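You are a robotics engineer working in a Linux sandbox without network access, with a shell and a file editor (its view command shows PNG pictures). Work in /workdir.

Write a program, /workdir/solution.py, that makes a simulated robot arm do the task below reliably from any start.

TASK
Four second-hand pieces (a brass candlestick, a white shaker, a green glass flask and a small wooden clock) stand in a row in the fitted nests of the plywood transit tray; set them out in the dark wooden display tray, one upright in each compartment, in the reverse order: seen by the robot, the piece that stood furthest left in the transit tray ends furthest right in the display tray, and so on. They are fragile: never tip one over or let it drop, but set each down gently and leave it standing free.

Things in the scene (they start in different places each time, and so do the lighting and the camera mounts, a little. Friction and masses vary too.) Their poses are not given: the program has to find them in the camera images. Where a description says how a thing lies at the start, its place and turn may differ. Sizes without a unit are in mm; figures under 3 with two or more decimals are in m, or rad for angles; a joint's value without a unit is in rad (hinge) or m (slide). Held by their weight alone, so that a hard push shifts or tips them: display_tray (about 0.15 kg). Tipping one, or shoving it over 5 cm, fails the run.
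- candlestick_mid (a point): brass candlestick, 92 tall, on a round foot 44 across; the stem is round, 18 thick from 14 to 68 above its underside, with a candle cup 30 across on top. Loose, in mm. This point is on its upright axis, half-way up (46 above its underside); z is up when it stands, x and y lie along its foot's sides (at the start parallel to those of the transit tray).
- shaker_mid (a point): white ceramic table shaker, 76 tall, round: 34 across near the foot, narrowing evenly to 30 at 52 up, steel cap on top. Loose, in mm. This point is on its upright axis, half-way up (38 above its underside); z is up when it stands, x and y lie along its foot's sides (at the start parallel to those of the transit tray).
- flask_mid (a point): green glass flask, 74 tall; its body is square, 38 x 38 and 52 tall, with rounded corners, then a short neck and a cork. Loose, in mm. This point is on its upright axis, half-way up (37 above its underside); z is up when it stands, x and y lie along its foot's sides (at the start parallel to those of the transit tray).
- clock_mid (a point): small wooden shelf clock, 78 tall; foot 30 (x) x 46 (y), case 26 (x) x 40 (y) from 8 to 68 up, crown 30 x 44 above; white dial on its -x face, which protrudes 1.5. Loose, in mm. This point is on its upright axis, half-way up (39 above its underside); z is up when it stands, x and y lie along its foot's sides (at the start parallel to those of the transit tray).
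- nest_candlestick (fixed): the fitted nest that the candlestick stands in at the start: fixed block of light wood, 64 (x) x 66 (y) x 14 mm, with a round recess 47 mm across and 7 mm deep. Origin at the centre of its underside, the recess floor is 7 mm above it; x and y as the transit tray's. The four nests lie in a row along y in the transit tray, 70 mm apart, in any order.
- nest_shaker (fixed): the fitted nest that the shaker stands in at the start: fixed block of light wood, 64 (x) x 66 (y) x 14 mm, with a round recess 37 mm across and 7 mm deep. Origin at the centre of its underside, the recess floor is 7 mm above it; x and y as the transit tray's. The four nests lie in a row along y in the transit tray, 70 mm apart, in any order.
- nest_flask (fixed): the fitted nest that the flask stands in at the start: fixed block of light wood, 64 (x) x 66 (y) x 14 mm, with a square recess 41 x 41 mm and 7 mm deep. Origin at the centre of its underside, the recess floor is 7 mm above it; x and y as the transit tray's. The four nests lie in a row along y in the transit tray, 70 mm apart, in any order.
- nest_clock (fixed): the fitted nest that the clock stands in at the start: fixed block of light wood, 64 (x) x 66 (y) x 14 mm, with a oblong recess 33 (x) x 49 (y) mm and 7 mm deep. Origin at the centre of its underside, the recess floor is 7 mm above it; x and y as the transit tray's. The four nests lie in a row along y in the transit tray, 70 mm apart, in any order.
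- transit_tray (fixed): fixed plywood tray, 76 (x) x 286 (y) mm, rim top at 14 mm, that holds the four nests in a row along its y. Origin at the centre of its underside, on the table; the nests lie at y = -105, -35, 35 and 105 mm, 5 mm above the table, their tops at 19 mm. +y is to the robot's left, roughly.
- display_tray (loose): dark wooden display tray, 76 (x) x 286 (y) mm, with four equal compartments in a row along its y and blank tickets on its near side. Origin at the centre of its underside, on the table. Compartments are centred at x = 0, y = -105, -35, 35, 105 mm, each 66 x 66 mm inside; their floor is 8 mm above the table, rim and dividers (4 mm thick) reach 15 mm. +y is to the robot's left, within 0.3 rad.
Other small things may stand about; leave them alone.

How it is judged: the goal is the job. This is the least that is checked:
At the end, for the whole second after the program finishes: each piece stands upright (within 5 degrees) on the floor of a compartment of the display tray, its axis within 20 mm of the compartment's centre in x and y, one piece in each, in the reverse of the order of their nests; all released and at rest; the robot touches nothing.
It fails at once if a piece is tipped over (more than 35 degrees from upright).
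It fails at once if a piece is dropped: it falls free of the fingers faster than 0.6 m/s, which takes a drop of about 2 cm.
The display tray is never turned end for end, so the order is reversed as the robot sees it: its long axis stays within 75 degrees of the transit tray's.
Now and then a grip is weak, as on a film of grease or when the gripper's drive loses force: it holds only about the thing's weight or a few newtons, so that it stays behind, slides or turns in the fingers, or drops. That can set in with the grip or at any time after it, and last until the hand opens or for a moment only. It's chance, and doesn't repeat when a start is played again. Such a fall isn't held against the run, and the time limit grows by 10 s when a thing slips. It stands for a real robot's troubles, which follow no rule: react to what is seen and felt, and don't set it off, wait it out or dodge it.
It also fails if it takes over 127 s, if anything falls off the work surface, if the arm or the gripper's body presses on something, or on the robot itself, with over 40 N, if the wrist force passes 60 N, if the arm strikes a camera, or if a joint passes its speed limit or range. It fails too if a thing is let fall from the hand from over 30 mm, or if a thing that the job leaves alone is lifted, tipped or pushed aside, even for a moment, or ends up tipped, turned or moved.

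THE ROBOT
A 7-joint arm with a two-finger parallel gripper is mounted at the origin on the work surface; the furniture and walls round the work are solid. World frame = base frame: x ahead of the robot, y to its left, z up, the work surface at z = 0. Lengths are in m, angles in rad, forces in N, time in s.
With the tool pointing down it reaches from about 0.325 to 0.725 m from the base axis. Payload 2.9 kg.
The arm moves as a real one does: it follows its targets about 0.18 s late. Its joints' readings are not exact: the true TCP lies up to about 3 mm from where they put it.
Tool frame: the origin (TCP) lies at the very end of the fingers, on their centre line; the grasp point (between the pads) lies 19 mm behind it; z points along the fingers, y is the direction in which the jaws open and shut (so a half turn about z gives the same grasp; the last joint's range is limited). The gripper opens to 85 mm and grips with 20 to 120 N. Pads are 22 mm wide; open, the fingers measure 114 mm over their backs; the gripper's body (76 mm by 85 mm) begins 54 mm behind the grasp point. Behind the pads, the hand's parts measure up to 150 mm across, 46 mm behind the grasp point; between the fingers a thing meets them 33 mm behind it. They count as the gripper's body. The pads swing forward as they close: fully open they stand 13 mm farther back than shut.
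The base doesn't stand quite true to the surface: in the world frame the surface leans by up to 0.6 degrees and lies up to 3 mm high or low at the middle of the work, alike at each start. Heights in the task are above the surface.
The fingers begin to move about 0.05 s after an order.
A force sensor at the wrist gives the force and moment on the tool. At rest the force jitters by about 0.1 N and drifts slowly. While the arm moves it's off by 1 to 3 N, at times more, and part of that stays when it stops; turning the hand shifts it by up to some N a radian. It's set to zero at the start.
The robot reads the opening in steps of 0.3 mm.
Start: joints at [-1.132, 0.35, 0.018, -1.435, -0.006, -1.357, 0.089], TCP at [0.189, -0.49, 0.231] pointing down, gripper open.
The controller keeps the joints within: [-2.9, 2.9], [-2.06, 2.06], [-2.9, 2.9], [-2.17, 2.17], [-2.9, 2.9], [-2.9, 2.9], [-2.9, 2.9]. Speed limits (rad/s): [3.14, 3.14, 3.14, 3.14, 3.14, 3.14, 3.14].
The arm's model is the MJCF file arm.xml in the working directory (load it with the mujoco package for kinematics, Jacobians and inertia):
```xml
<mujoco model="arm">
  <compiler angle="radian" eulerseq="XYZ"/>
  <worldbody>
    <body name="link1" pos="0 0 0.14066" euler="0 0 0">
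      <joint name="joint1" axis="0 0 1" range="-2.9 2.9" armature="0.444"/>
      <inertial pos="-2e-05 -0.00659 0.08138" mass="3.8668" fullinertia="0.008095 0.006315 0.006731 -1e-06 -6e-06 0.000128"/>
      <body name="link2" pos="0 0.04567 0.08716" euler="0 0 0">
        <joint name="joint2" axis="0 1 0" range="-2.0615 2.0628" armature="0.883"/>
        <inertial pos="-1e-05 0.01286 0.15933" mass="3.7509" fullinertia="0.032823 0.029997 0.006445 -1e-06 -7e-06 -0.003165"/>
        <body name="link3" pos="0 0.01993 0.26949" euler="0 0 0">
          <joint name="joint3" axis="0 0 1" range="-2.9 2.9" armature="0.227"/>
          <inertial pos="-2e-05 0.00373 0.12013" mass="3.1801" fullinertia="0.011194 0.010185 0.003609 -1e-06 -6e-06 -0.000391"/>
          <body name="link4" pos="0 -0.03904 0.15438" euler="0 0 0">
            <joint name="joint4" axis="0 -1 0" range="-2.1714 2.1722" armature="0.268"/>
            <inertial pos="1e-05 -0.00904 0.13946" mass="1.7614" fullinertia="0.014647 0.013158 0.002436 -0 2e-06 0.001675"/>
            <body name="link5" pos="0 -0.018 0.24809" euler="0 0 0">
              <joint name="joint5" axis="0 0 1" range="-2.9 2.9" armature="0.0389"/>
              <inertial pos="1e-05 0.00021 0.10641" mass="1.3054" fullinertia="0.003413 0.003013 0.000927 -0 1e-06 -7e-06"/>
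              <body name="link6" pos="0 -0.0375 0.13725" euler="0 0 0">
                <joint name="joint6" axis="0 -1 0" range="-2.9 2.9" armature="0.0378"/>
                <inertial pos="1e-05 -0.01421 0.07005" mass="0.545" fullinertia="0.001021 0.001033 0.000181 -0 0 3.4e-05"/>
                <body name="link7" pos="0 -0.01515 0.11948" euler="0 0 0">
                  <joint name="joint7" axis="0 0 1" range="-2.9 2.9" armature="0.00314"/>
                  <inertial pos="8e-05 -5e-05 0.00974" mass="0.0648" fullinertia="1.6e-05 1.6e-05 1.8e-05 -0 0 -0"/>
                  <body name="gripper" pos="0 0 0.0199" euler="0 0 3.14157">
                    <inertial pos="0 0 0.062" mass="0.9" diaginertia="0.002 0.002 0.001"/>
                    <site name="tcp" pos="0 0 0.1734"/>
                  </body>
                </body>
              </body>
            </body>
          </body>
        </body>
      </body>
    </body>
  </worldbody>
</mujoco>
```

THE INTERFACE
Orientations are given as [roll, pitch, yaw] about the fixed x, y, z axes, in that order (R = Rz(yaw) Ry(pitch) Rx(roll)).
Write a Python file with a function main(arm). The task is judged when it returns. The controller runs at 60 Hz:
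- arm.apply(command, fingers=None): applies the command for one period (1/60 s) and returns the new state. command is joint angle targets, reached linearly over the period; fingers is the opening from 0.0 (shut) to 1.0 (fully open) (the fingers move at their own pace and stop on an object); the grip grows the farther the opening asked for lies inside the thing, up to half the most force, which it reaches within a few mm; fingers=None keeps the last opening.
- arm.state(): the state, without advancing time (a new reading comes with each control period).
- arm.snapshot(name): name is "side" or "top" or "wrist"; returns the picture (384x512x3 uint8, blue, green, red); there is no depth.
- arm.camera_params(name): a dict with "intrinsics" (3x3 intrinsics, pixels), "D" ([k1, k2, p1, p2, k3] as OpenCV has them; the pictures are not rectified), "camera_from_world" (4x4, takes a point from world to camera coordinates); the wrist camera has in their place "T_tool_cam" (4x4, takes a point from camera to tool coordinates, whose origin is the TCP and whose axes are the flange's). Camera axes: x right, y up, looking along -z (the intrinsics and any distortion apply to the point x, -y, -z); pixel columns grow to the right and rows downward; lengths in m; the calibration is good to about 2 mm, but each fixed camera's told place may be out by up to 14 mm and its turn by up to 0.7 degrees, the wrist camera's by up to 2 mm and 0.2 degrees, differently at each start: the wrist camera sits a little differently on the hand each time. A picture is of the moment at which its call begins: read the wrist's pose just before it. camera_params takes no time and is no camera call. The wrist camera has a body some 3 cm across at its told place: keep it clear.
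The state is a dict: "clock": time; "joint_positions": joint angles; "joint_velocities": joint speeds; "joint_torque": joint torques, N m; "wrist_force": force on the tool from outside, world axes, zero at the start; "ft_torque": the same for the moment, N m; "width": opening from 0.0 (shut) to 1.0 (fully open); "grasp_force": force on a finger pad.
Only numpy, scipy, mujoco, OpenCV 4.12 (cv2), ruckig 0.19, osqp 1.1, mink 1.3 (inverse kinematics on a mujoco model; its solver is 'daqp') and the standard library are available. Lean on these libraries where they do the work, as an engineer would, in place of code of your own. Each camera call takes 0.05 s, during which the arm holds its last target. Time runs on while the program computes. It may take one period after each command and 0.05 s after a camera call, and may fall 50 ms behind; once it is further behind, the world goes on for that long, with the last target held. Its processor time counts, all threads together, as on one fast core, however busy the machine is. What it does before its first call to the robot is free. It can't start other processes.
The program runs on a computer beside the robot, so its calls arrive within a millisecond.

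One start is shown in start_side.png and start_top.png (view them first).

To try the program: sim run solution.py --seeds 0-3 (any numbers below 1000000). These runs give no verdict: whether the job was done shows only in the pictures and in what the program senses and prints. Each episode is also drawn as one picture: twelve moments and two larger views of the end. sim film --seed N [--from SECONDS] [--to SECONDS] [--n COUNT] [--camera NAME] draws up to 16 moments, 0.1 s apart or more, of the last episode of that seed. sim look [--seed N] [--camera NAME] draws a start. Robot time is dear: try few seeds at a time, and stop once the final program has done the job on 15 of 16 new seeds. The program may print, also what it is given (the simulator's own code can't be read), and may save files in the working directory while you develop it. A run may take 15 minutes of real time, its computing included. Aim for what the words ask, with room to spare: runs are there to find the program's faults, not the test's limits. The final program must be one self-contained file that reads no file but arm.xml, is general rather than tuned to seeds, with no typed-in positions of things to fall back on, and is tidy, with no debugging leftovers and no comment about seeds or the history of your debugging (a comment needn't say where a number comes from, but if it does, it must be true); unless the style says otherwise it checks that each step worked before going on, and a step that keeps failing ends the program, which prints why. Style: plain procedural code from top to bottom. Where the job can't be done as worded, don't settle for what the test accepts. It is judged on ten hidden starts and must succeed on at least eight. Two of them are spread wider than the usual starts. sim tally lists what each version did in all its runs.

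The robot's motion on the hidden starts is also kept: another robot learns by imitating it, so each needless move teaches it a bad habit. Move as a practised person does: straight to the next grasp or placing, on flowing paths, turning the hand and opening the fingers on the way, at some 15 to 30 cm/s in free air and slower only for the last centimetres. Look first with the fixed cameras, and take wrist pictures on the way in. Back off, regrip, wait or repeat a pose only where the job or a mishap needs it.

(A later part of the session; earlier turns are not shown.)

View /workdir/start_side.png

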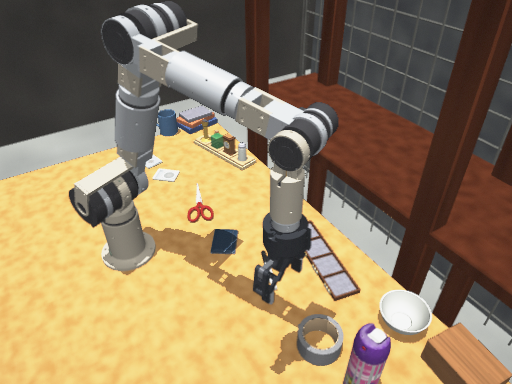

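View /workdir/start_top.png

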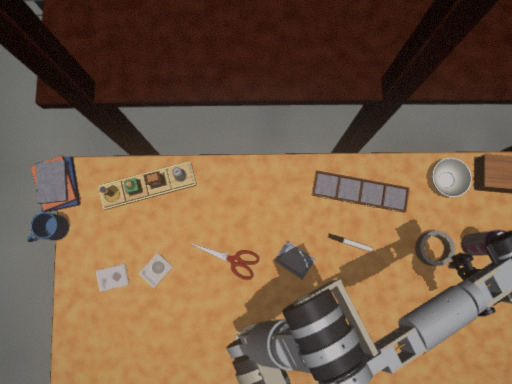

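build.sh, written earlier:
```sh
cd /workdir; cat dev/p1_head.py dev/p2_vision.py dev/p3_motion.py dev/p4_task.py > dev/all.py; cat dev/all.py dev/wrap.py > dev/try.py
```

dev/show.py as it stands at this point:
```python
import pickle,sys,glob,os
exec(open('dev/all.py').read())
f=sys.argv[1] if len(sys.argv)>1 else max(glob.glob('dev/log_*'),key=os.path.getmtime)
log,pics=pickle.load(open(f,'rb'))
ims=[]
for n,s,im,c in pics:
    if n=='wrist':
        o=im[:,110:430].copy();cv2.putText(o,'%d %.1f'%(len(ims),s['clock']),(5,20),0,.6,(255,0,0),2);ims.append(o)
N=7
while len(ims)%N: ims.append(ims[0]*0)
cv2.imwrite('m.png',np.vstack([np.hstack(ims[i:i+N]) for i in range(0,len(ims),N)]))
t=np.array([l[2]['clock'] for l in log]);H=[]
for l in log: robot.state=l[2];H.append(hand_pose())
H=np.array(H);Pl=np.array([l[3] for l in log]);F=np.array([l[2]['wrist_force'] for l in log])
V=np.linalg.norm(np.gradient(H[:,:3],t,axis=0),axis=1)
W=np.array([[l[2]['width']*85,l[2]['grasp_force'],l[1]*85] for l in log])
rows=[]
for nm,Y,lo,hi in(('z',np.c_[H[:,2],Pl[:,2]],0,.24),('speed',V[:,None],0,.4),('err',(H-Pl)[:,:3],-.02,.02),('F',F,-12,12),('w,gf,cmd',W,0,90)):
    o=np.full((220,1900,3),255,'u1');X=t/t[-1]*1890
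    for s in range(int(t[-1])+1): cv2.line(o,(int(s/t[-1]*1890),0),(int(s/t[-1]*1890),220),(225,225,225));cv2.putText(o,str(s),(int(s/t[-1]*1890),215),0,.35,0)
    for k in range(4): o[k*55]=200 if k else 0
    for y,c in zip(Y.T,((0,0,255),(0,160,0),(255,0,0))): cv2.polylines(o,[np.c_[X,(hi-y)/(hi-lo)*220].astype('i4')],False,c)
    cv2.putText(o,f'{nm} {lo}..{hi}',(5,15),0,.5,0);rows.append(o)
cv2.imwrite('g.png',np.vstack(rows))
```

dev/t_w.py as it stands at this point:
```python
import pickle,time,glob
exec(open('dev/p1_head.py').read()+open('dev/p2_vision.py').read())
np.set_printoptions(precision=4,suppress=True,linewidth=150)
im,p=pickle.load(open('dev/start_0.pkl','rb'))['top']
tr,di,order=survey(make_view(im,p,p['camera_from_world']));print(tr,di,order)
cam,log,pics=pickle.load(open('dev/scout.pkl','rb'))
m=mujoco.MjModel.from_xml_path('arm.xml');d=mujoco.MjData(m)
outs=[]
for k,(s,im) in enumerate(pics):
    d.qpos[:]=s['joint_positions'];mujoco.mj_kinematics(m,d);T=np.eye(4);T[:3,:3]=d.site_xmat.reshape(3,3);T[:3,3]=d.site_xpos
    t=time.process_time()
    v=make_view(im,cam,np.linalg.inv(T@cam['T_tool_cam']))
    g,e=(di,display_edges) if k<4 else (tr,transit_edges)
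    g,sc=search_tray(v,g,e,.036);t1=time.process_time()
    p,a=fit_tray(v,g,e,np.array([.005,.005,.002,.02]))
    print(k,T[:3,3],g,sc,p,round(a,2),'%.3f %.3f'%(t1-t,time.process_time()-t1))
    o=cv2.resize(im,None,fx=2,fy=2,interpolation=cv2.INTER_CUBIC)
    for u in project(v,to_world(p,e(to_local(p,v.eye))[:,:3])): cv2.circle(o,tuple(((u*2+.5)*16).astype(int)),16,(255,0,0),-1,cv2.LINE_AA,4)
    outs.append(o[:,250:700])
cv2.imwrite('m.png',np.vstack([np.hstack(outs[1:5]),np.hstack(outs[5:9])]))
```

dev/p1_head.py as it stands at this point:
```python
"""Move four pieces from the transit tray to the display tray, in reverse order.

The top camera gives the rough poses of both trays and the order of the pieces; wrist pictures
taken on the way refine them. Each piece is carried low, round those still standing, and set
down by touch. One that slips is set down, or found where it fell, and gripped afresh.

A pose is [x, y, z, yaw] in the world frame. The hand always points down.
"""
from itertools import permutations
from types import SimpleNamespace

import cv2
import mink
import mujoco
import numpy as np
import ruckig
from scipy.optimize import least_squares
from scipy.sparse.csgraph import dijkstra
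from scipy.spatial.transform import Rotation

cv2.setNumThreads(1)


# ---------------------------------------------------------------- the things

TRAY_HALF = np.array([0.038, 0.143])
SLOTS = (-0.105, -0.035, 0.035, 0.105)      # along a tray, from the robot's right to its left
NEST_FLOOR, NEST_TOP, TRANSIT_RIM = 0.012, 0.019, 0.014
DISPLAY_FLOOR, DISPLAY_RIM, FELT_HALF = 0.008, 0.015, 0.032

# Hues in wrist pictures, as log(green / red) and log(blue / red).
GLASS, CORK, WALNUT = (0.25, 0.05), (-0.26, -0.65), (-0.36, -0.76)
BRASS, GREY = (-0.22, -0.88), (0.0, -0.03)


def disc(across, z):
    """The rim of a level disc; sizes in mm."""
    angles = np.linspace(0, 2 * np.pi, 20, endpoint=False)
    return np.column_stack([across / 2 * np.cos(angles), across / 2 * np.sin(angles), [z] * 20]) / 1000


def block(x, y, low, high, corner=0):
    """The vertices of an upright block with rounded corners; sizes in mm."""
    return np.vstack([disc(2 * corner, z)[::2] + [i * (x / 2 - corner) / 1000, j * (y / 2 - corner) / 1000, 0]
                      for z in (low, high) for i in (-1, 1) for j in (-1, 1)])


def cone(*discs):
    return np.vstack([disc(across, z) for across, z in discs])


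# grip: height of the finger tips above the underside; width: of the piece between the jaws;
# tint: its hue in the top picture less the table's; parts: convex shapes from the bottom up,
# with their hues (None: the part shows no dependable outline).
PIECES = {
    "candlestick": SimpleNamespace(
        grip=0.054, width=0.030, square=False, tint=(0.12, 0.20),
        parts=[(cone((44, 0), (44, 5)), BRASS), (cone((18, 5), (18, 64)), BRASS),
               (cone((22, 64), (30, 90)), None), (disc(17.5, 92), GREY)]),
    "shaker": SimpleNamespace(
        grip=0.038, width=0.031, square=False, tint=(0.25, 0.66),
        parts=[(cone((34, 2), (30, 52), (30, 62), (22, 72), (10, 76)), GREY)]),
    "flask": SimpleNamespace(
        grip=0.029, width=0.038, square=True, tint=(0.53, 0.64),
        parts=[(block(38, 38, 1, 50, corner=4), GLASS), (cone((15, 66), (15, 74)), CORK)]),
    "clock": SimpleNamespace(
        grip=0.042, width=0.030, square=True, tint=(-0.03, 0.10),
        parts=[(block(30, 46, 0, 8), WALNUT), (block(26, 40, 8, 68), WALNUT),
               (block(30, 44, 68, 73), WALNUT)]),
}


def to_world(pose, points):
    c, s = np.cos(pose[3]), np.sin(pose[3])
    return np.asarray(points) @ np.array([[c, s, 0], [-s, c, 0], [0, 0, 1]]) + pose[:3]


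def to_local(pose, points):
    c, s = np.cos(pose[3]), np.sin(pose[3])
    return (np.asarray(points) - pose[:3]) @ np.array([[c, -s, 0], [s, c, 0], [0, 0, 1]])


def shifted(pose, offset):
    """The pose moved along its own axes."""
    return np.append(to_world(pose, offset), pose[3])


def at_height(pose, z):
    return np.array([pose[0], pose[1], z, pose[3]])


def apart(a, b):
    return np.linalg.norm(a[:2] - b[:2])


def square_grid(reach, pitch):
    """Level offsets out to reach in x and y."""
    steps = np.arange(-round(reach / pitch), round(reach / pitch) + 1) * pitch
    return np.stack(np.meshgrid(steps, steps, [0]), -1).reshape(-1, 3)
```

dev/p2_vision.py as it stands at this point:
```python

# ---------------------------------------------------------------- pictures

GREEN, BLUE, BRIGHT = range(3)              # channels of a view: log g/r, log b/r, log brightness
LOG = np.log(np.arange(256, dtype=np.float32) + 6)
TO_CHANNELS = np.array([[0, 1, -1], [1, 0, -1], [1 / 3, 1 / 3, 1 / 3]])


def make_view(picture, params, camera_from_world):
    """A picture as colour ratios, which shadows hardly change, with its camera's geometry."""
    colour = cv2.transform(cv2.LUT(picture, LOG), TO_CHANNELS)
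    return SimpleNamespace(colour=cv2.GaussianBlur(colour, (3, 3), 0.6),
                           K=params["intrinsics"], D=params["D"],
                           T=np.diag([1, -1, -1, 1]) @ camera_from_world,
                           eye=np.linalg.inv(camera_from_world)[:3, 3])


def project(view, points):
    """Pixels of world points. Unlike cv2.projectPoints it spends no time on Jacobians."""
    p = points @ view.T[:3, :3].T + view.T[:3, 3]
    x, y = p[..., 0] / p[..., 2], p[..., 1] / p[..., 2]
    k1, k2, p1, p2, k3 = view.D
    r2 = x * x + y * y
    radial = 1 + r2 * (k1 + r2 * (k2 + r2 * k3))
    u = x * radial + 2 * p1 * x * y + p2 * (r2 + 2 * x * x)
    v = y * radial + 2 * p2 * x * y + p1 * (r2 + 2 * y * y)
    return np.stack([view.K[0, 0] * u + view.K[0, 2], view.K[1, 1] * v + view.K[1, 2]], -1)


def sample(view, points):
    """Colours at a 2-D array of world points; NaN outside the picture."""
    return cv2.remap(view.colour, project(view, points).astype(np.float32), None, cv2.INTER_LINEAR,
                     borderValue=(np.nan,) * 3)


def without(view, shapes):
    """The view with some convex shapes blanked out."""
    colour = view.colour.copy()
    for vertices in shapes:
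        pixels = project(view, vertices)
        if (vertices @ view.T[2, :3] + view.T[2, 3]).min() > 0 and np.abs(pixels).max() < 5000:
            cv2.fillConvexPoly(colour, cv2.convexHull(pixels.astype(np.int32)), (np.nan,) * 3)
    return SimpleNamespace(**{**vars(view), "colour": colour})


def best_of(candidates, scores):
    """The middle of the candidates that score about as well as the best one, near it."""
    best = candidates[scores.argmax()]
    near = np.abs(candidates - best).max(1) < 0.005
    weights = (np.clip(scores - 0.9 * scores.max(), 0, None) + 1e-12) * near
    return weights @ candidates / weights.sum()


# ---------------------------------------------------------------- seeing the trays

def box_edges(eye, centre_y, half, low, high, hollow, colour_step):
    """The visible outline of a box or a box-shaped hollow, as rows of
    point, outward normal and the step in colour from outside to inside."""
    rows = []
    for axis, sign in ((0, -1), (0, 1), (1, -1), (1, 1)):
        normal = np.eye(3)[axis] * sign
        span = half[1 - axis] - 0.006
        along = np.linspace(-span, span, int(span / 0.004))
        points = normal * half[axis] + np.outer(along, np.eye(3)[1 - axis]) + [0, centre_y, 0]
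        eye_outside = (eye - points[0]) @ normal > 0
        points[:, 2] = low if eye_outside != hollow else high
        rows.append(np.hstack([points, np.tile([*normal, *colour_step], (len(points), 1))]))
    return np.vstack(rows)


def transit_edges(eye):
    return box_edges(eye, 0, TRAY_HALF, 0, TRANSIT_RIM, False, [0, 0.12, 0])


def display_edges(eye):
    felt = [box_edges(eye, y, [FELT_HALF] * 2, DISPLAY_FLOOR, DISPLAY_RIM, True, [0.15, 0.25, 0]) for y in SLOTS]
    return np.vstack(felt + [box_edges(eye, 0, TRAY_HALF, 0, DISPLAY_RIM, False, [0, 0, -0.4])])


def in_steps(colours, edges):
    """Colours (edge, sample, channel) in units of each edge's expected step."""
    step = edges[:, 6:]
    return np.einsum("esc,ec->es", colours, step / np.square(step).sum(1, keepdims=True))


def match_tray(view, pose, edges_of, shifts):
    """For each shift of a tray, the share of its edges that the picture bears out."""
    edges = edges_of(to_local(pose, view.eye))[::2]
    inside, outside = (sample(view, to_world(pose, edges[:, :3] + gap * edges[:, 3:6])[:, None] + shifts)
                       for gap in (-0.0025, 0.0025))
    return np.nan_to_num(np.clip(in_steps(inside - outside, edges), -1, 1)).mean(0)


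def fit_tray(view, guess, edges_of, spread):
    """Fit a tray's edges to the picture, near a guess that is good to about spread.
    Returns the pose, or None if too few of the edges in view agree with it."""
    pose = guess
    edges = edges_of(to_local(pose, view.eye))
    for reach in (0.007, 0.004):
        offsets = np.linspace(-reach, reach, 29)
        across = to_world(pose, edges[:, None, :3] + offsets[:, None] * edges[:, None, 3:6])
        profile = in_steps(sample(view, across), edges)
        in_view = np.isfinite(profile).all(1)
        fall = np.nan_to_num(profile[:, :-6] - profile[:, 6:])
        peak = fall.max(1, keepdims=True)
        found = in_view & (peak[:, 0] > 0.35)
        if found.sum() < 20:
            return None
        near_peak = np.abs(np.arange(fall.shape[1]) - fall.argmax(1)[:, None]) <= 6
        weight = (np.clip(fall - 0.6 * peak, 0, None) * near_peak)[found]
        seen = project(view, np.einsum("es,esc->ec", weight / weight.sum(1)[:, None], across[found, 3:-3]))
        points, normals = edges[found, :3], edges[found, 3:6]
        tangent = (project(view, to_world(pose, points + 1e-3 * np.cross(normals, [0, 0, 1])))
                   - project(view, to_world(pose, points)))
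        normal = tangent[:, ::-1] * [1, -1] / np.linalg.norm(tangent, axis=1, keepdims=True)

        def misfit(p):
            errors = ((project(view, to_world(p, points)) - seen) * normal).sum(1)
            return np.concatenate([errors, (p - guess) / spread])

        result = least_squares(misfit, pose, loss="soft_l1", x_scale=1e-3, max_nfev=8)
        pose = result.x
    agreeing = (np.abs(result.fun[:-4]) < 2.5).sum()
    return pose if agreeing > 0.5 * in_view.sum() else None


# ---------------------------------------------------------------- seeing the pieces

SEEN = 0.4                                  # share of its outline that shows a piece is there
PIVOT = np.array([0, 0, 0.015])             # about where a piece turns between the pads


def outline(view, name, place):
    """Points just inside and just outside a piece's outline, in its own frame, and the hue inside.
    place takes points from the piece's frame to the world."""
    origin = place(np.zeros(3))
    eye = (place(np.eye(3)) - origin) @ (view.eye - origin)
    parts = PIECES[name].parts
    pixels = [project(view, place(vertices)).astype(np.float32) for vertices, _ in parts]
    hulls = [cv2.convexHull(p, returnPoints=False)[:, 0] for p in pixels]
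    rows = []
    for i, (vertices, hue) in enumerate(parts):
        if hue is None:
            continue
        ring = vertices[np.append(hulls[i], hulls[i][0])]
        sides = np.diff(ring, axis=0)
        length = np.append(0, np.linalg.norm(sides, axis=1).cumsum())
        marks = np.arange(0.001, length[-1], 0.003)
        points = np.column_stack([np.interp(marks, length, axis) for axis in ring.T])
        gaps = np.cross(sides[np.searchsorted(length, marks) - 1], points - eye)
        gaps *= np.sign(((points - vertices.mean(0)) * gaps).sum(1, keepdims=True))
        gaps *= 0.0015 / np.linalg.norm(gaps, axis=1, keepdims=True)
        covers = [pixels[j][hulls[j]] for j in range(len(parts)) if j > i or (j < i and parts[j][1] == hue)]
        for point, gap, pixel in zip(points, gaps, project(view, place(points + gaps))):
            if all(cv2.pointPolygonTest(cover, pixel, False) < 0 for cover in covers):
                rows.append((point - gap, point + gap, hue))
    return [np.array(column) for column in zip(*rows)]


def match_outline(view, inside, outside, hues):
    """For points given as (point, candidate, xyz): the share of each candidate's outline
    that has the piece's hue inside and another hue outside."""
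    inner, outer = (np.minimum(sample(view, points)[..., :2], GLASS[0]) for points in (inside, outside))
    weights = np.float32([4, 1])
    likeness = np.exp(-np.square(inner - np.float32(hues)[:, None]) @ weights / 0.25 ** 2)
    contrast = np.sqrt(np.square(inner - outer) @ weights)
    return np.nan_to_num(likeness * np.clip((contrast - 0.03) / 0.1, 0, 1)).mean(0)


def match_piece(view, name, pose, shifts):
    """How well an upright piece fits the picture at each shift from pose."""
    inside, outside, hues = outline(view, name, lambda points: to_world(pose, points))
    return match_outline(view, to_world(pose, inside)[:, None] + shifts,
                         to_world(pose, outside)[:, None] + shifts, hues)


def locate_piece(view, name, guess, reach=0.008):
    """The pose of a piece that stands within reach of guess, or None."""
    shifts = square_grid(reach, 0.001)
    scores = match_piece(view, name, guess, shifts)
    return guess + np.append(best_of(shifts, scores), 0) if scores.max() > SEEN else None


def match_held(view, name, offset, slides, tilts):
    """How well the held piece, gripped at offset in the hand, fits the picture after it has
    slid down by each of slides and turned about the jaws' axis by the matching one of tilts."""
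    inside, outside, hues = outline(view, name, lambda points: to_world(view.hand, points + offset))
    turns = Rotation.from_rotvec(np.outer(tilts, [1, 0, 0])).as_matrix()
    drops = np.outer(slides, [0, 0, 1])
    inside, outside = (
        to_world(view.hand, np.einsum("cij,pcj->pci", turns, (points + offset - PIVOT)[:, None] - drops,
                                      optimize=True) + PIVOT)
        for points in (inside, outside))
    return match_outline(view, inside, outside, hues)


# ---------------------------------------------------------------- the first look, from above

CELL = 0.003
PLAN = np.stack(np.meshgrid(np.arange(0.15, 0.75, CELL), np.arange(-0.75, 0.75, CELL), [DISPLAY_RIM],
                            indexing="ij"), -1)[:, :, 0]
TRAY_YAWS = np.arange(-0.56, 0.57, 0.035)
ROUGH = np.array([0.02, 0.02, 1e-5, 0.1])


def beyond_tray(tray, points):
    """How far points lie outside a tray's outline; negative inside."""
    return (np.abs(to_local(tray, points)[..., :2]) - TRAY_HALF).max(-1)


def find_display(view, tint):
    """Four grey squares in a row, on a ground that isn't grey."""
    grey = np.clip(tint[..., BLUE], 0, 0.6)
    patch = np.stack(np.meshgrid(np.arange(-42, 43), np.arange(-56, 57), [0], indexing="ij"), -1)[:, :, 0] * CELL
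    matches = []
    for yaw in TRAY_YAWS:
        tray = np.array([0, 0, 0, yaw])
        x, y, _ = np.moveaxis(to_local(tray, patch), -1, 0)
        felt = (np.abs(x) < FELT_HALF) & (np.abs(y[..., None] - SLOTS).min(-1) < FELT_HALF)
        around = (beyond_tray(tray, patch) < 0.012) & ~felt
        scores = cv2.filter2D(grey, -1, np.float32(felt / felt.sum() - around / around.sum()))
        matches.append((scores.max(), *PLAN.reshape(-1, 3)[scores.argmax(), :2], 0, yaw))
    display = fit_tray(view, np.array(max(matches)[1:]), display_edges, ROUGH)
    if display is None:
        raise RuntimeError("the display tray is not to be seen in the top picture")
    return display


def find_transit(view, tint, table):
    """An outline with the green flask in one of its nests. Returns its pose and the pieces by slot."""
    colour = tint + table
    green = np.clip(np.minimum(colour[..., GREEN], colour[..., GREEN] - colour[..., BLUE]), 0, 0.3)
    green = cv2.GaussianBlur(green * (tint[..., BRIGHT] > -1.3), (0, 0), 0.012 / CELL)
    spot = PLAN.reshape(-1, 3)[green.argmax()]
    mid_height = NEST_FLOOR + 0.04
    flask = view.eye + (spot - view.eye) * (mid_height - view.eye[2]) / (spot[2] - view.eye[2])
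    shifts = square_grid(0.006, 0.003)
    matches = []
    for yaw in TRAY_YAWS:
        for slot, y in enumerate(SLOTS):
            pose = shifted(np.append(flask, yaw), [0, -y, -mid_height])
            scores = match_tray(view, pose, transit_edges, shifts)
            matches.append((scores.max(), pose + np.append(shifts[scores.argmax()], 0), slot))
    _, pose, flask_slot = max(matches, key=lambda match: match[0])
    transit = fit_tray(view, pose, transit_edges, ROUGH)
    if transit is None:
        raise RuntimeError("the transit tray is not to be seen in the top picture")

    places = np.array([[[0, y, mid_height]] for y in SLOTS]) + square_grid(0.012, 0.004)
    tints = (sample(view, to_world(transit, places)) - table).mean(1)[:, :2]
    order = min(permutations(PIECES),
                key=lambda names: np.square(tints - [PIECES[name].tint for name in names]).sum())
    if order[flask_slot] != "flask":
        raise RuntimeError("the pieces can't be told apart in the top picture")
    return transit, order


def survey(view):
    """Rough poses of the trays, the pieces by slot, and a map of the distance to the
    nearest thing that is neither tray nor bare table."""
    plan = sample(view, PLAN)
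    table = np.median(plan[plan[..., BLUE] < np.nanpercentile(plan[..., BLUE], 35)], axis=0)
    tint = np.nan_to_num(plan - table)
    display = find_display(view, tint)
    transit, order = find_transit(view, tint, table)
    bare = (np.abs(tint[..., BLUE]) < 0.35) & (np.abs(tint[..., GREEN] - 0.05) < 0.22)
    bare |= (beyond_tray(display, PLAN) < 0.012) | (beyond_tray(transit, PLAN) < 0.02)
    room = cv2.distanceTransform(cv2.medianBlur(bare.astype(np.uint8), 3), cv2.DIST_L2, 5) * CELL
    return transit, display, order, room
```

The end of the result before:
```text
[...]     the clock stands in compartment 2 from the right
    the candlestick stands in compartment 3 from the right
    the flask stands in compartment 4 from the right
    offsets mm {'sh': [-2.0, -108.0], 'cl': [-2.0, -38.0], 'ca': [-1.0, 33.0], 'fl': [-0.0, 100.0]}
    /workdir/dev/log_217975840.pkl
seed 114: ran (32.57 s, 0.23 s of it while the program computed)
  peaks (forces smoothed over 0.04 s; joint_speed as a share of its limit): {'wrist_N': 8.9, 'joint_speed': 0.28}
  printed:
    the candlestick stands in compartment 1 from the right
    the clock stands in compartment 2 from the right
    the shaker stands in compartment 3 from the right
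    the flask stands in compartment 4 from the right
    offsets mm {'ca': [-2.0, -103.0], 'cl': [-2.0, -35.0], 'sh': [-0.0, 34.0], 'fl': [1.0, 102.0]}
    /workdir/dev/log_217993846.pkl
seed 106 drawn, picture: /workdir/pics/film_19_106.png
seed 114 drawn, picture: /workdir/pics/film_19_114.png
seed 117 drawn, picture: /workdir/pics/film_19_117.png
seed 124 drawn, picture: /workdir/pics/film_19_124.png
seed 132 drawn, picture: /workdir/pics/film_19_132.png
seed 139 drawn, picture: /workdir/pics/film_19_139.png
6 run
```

```bash
cd /workdir; cat > dev/replay.py <<'E'
import pickle,sys
exec(open('dev/all.py').read())
np.set_printoptions(precision=4,suppress=True,linewidth=170)
log,pics=pickle.load(open(sys.argv[1],'rb'))
cams={p[0]:p[3] for p in pics};I=[0,0]
class R:
    def apply(s,q,f): I[0]+=1;return log[min(I[0],len(log))-1][2]
    def state(s): return log[0][2]
    def camera_params(s,n): return cams[n]
    def snapshot(s,n): I[1]+=1;return pics[I[1]-1][2]
def trace(n):
    f=globals()[n]
    def g(*a,**k):
        r=f(*a,**k);print('  pic',I[1]-2,n,[x for x in a if isinstance(x,str)],('%.2f'%r.max() if n.startswith('match') else r));return r
    globals()[n]=g
for n in sys.argv[2:]: trace(n)
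main(R())
E
python dev/replay.py dev/log_217891424.pkl fit_tray locate_piece match_piece sight_transit | head -24; python dev/show.py dev/log_217891424.pkl
```

View /workdir/m.png

```text
  pic -1 fit_tray [] [ 0.4649 -0.2452 -0.     -0.0238]
  pic -1 fit_tray [] [ 0.4672  0.181  -0.     -0.1764]
  pic 0 match_piece ['shaker'] 0.58
  pic 0 match_piece ['candlestick'] 0.19
  pic 0 match_piece ['clock'] 0.13
  pic 0 match_piece ['flask'] 0.00
  pic 0 fit_tray [] [ 0.4653  0.1882 -0.0004 -0.1637]
  pic 0 sight_transit [] True
  pic 1 fit_tray [] [ 0.4691  0.1865 -0.0011 -0.1614]
  pic 1 match_piece ['flask'] 0.35
  pic 1 locate_piece ['flask'] None
looking for the flask
  pic 2 fit_tray [] None
  pic 2 match_piece ['flask'] 0.08
  pic 2 match_piece ['flask'] 0.08
  pic 2 match_piece ['flask'] 0.07
  pic 2 match_piece ['flask'] 0.08
  pic 2 match_piece ['flask'] 0.07
  pic 2 match_piece ['flask'] 0.08
  pic 2 match_piece ['flask'] 0.10
  pic 2 match_piece ['flask'] 0.09
  pic 2 match_piece ['flask'] 0.09
  pic 2 match_piece ['flask'] 0.08
  pic 2 match_piece ['flask'] 0.09
```

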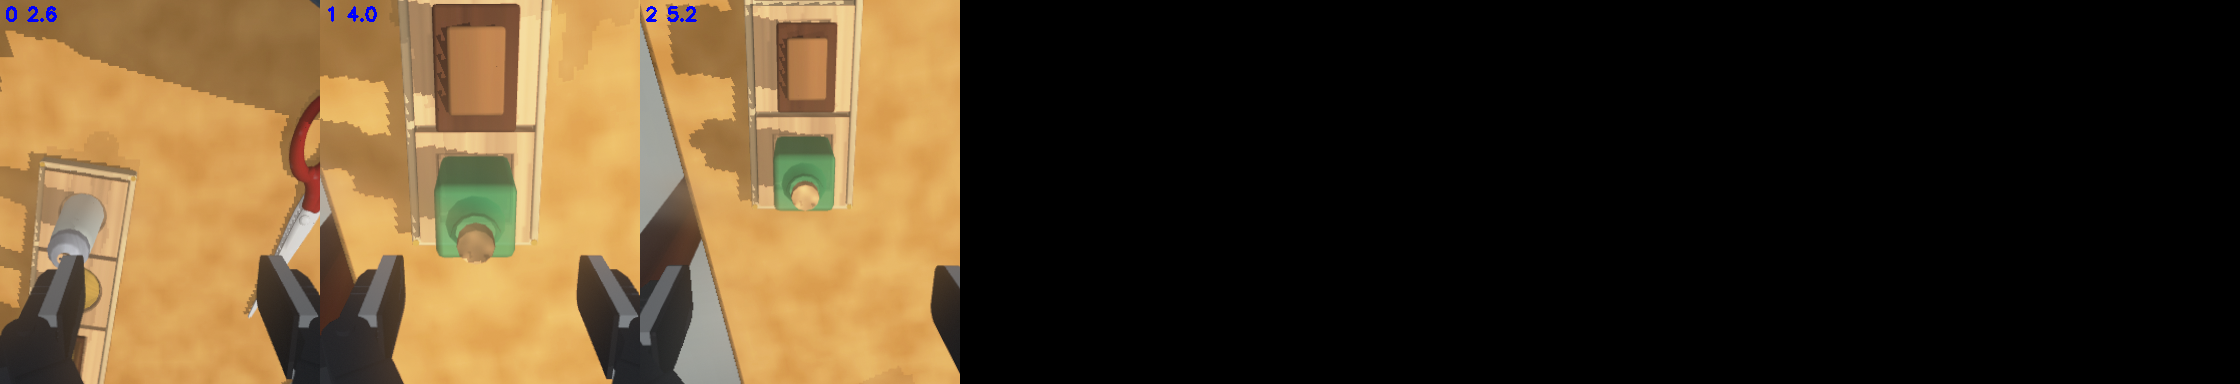

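```bash
cd /workdir; cat > dev/e.py <<'E'
import pickle,sys
exec(open('dev/all.py').read())
np.set_printoptions(precision=2,suppress=True,linewidth=200)
log,pics=pickle.load(open('dev/log_217891424.pkl','rb'))
C=make_view(pics[3][2],pics[3][3],np.eye(4)).colour
print(C[160,238:256].T[:2]);print(C[128:146,275].T[:2])
print(C[60,240:256].T[:2])
cv2.imwrite('m1.png',cv2.resize(np.hstack([pics[2][2],pics[3][2]]),None,fx=1.8,fy=1.8))
E
python dev/e.py; mkdir -p dev/wr; for s in $(seq 200 229); do f=$(sim look --seed $s --camera wrist | awk '{print $2}'); mv $f dev/wr/$s.png; done; python -c "
import cv2,numpy as np
ims=[cv2.resize(cv2.imread(f'dev/wr/{i}.png'),None,fx=.6,fy=.6) for i in range(200,230)]
cv2.imwrite('m.png',np.vstack([np.hstack(ims[i*6:i*6+6]) for i in range(5)]))"
```

View /workdir/m1.png

View /workdir/m.png

```text
[[-0.22 -0.22 -0.23 -0.23 -0.18  0.03  0.2   0.27  0.3   0.33  0.36  0.38  0.39  0.39  0.39  0.39  0.39  0.39]
 [-0.55 -0.55 -0.55 -0.55 -0.51 -0.33 -0.18 -0.12 -0.1  -0.08 -0.06 -0.04 -0.03 -0.03 -0.03 -0.03 -0.03 -0.03]]
[[-0.19 -0.19 -0.19 -0.19 -0.19 -0.21 -0.22 -0.2  -0.06  0.11  0.15  0.15  0.14  0.14  0.14  0.14  0.15  0.15]
 [-0.52 -0.52 -0.52 -0.52 -0.53 -0.54 -0.55 -0.52 -0.41 -0.27 -0.23 -0.22 -0.23 -0.24 -0.24 -0.25 -0.23 -0.22]]
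[[-0.23 -0.22 -0.23 -0.23 -0.23 -0.23 -0.25 -0.33 -0.38 -0.38 -0.37 -0.38 -0.39 -0.4  -0.39 -0.37]
 [-0.54 -0.54 -0.54 -0.54 -0.54 -0.54 -0.56 -0.63 -0.71 -0.73 -0.7  -0.7  -0.73 -0.75 -0.75 -0.69]]
```

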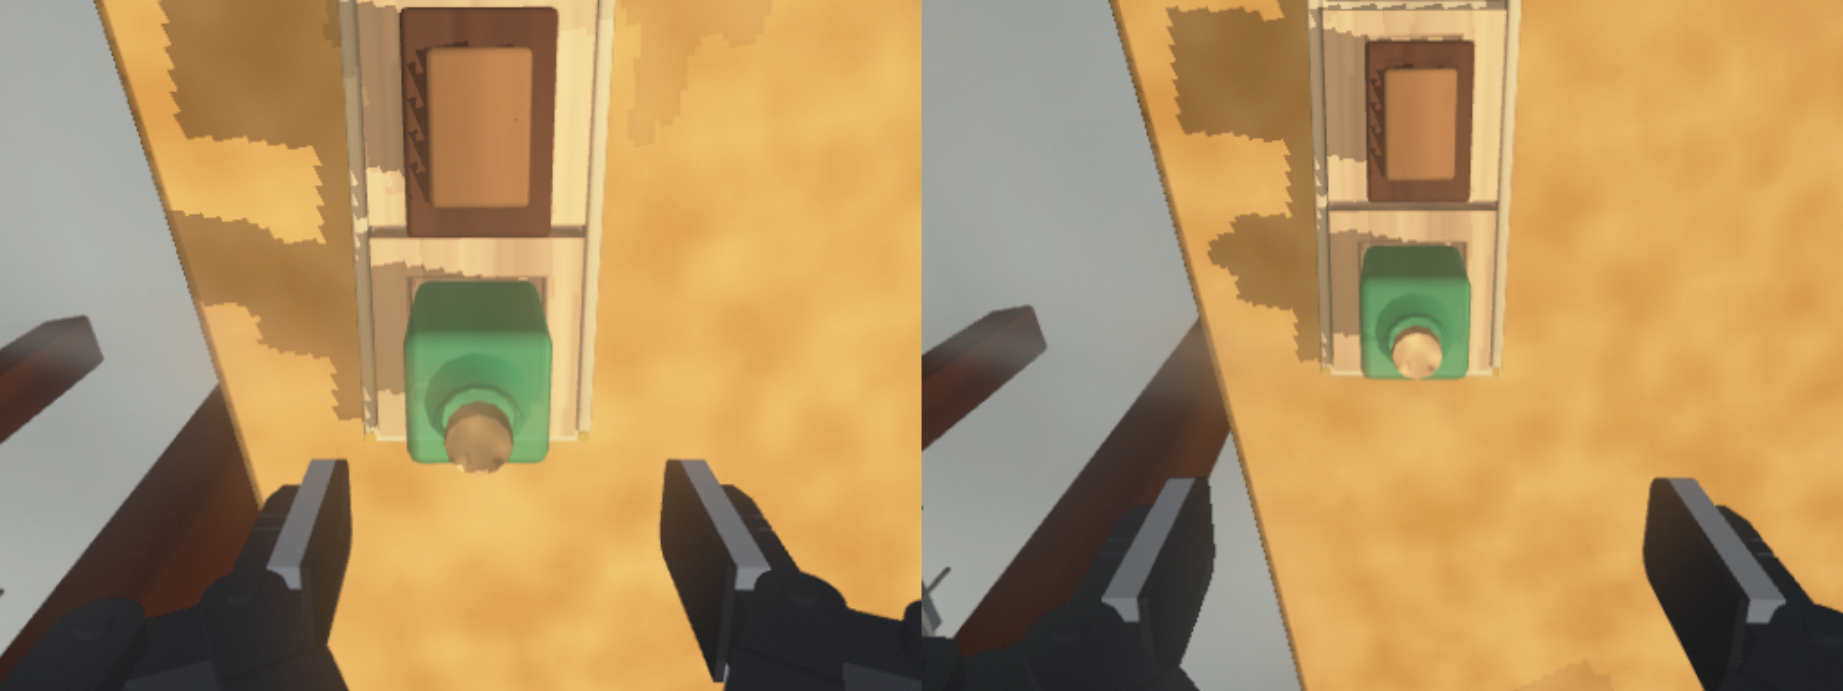

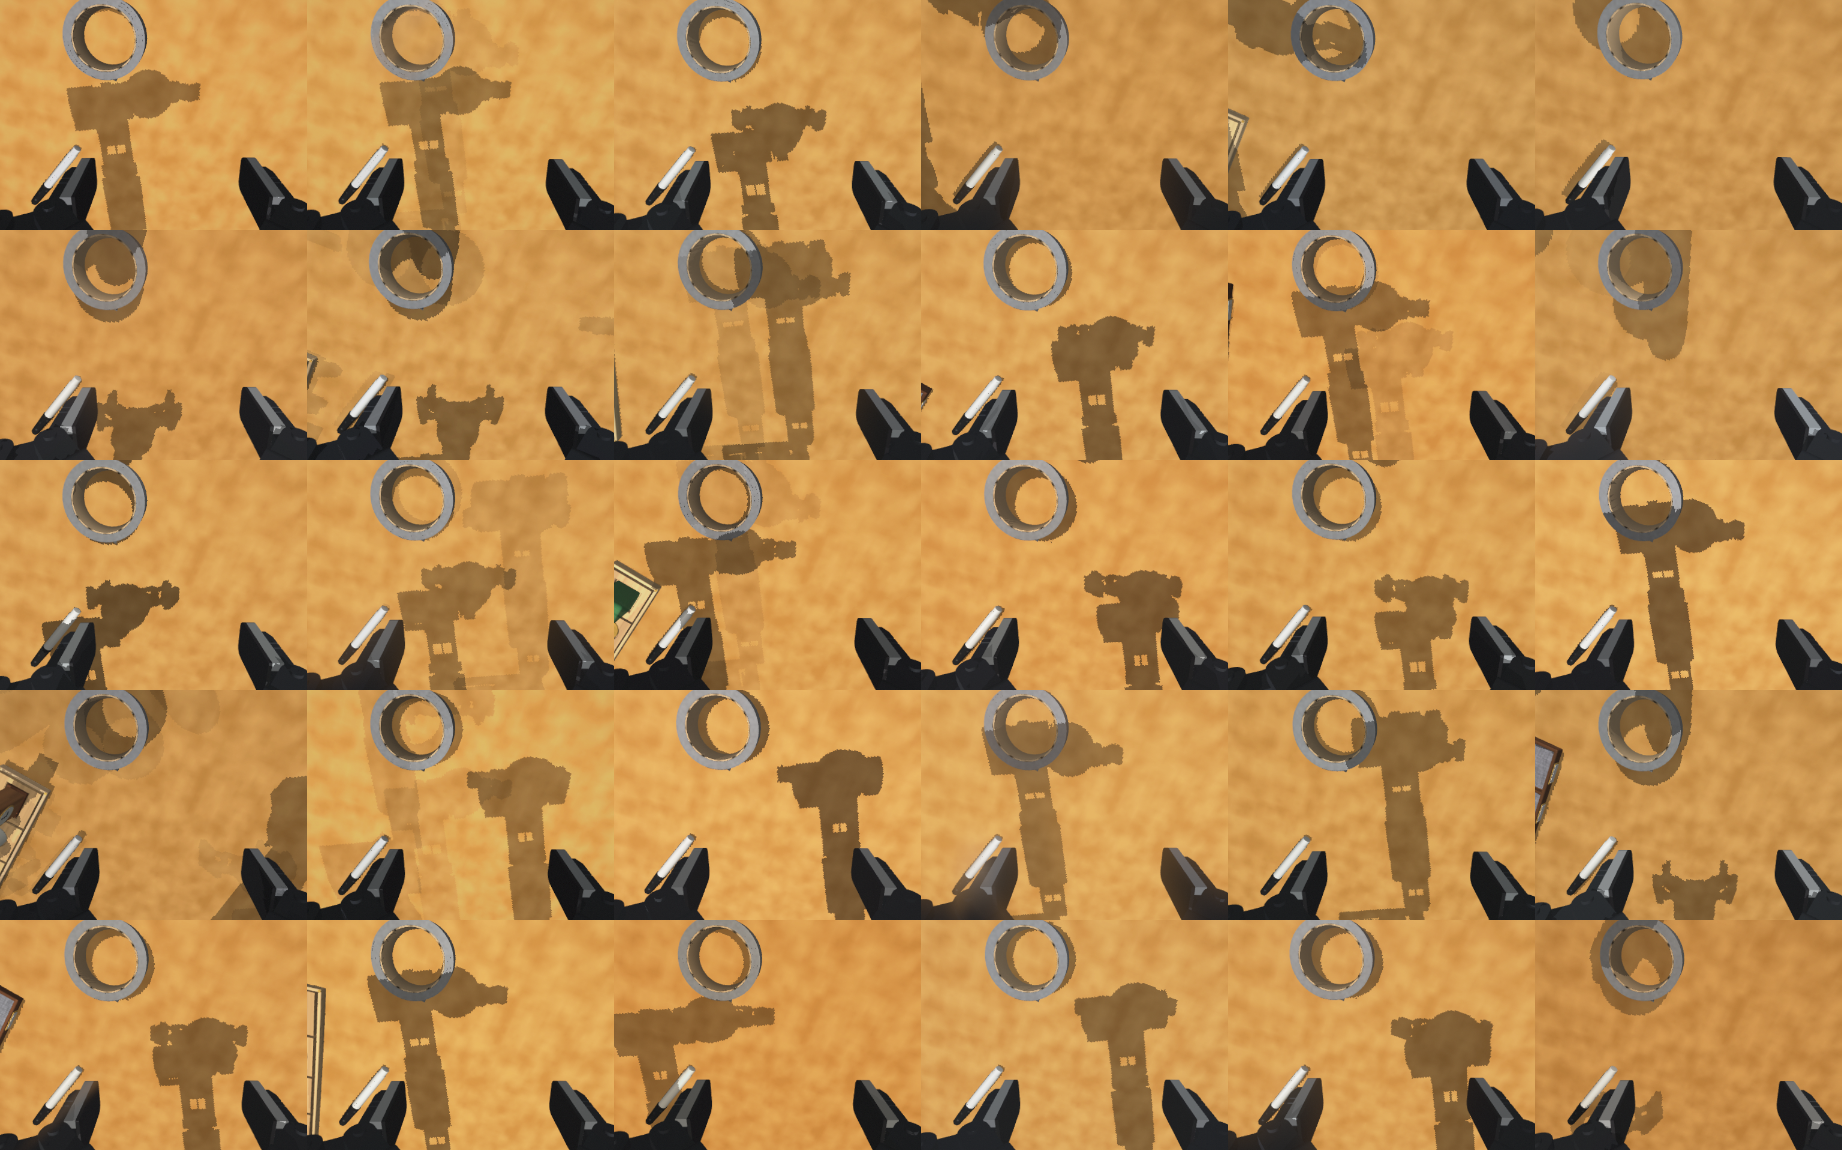

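```bash
cd /workdir; cat > dev/collect.py <<'E'
import pickle,sys,glob,io,contextlib
S=[]
for f in sys.argv[1:]:
    g={};exec(open('dev/all.py').read(),g)
    log,pics=pickle.load(open(f,'rb'));cams={p[0]:p[3] for p in pics};I=[0,0]
    class R:
        def apply(s,q,f): I[0]+=1;return log[min(I[0],len(log))-1][2]
        def state(s): return log[0][2]
        def camera_params(s,n): return cams[n]
        def snapshot(s,n): I[1]+=1;return pics[I[1]-1][2]
    lp,ss=g['locate_piece'],g['seen_slip']
    def L(v,n,p):
        r=lp(v,n,p);S.append(('loc',f,pics[I[1]-1][2],cams['wrist'],v.T,v.hand,n,p if r is None else r));return r
    def H(v,h): S.append(('held',f,pics[I[1]-1][2],cams['wrist'],v.T,v.hand,h.name,h.offset));return ss(v,h)
    g['locate_piece']=L;g['seen_slip']=H
    with contextlib.redirect_stdout(io.StringIO()): g['main'](R())
pickle.dump(S,open('dev/samples.pkl','wb'));print(len(S))
E
python dev/collect.py dev/log_2179*.pkl dev/log_217891424.pkl
cat > dev/evalp.py <<'E'
import pickle,collections
exec(open('dev/all.py').read())
np.set_printoptions(precision=2,suppress=True,linewidth=170)
S=pickle.load(open('dev/samples.pkl','rb'));rng=np.random.default_rng(0)
for aug in (0,1):
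  R=collections.defaultdict(list)
  for kind,f,im,c,T,hand,n,p in S:
    if aug:
        x=im.astype('f4');Y,X=np.mgrid[:384,:512];m=(.3*np.exp(-((X-rng.uniform(230,330))**2+(Y-rng.uniform(150,330))**2)/2/70**2))[...,None]
        x=x*(1-m)+m*cv2.resize(cv2.GaussianBlur(cv2.resize(x,(64,48)),(0,0),6),(512,384));im=np.clip(x*np.exp(rng.uniform(-.05,.05,3)),0,255).astype('u1')
    v=make_view(im,c,np.diag([1,-1,-1,1])@T);v.hand=hand
    if kind=='loc':
        sh=square_grid(.04,.002);sc=match_piece(v,n,p,sh);d=np.linalg.norm(sh,axis=1)
        R[kind,n].append((sc[d<.005].max(),sc[d>.012].max(),sc[d<.005].max()-sc[d>.012].max()))
    else:
        sc=match_held(v,n,p,SLIDES,TILTS);u=(abs(SLIDES)<.003)&(abs(TILTS)<.06);far=(SLIDES>.011)
        R[kind,n].append((sc[u].max(),sc.max()-sc[u].max(),sc[u].max()-sc[far].max()))
  for k in sorted(R): print(aug,k,len(R[k]),'min',np.min(R[k],0),'med',np.median(R[k],0),'max',np.max(R[k],0))
E
python dev/evalp.py
python - <<'E'
def sub(f,*pairs):
    s=open(f).read()
    for a,b in pairs:
        assert a in s,a
        s=s.replace(a,b)
    open(f,'w').write(s)
sub('dev/p1_head.py',('''# Hues in wrist pictures, as log(green / red) and log(blue / red).
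GLASS, CORK, WALNUT = (0.25, 0.05), (-0.26, -0.65), (-0.36, -0.76)
BRASS, GREY = (-0.22, -0.88), (0.0, -0.03)''','''# Hues in wrist pictures: log(green / red), log(blue / red), and how far they may stray.
GLASS, CORK, WALNUT = (0.22, -0.08, 0.65), (-0.26, -0.65, 0.35), (-0.36, -0.76, 0.33)
BRASS, GREY = (-0.22, -0.87, 0.35), (-0.02, -0.08, 0.45)'''))
sub('dev/p2_vision.py',('''    likeness = np.exp(-np.square(inner - np.float32(hues)[:, None]) @ weights / 0.25 ** 2)
''','''    hues = np.float32(hues)[:, None]
    likeness = np.clip(2 - 2 * np.sqrt(np.square(inner - hues[..., :2]) @ weights) / hues[..., 2], 0, 1)
'''))
E
sh dev/build.sh; echo; python dev/evalp.py
```

```text
189
0 ('held', 'candlestick') 34 min [0.67 0.   0.03] med [0.82 0.   0.29] max [0.91 0.01 0.41]
0 ('held', 'clock') 26 min [0.7  0.   0.04] med [0.87 0.   0.23] max [0.92 0.07 0.33]
0 ('held', 'flask') 30 min [0.65 0.   0.22] med [0.83 0.   0.28] max [0.9  0.   0.33]
0 ('held', 'shaker') 38 min [ 0.57  0.   -0.04] med [0.72 0.   0.07] max [0.8  0.04 0.16]
0 ('loc', 'candlestick') 15 min [0.65 0.16 0.36] med [0.89 0.21 0.68] max [0.93 0.29 0.75]
0 ('loc', 'clock') 15 min [0.73 0.29 0.35] med [0.87 0.39 0.46] max [0.92 0.44 0.55]
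0 ('loc', 'flask') 16 min [0.34 0.19 0.07] med [0.86 0.29 0.56] max [0.93 0.38 0.65]
0 ('loc', 'shaker') 15 min [0.57 0.26 0.3 ] med [0.8 0.3 0.5] max [0.99 0.48 0.61]
1 ('held', 'candlestick') 34 min [0.48 0.   0.02] med [0.69 0.   0.27] max [0.93 0.03 0.44]
1 ('held', 'clock') 26 min [0.39 0.   0.06] med [0.74 0.   0.25] max [0.9  0.   0.35]
1 ('held', 'flask') 30 min [0.43 0.   0.15] med [0.68 0.   0.27] max [0.88 0.   0.39]
1 ('held', 'shaker') 38 min [ 0.19  0.   -0.08] med [0.48 0.   0.07] max [0.69 0.08 0.18]
1 ('loc', 'candlestick') 15 min [0.28 0.14 0.14] med [0.75 0.18 0.55] max [0.95 0.25 0.7 ]
1 ('loc', 'clock') 15 min [0.18 0.17 0.01] med [0.78 0.31 0.47] max [0.93 0.4  0.55]
1 ('loc', 'flask') 16 min [0.21 0.14 0.08] med [0.69 0.27 0.4 ] max [0.9  0.35 0.61]
1 ('loc', 'shaker') 15 min [ 0.25  0.1  -0.01] med [0.52 0.25 0.3 ] max [0.94 0.45 0.5 ]

0 ('held', 'candlestick') 34 min [0.76 0.   0.06] med [0.93 0.   0.35] max [1.   0.   0.45]
0 ('held', 'clock') 26 min [0.78 0.   0.06] med [0.99 0.   0.29] max [1.   0.07 0.37]
0 ('held', 'flask') 30 min [0.97 0.   0.28] med [1.   0.   0.34] max [1.   0.   0.41]
0 ('held', 'shaker') 38 min [ 0.59  0.   -0.04] med [0.76 0.   0.09] max [0.83 0.04 0.14]
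0 ('loc', 'candlestick') 15 min [0.74 0.18 0.41] med [1.   0.25 0.7 ] max [1.   0.34 0.82]
0 ('loc', 'clock') 15 min [0.97 0.36 0.45] med [1.   0.44 0.55] max [1.   0.54 0.62]
0 ('loc', 'flask') 16 min [0.91 0.26 0.44] med [0.98 0.37 0.63] max [1.   0.46 0.73]
0 ('loc', 'shaker') 15 min [0.58 0.27 0.27] med [0.84 0.34 0.49] max [1.   0.51 0.61]
1 ('held', 'candlestick') 34 min [0.71 0.   0.05] med [0.87 0.   0.34] max [1.   0.   0.45]
1 ('held', 'clock') 26 min [0.45 0.   0.08] med [0.94 0.   0.31] max [1.   0.03 0.4 ]
1 ('held', 'flask') 30 min [0.78 0.   0.18] med [0.94 0.   0.33] max [1.   0.   0.42]
1 ('held', 'shaker') 38 min [ 0.43  0.   -0.08] med [0.65 0.   0.08] max [0.79 0.08 0.18]
1 ('loc', 'candlestick') 15 min [0.45 0.18 0.24] med [0.95 0.22 0.67] max [1.   0.33 0.81]
1 ('loc', 'clock') 15 min [ 0.1   0.2  -0.11] med [0.98 0.42 0.55] max [1.   0.49 0.64]
1 ('loc', 'flask') 16 min [0.67 0.26 0.25] med [0.92 0.37 0.56] max [1.   0.45 0.7 ]
1 ('loc', 'shaker') 15 min [ 0.29  0.25 -0.01] med [0.73 0.33 0.41] max [1.   0.5  0.58]
```

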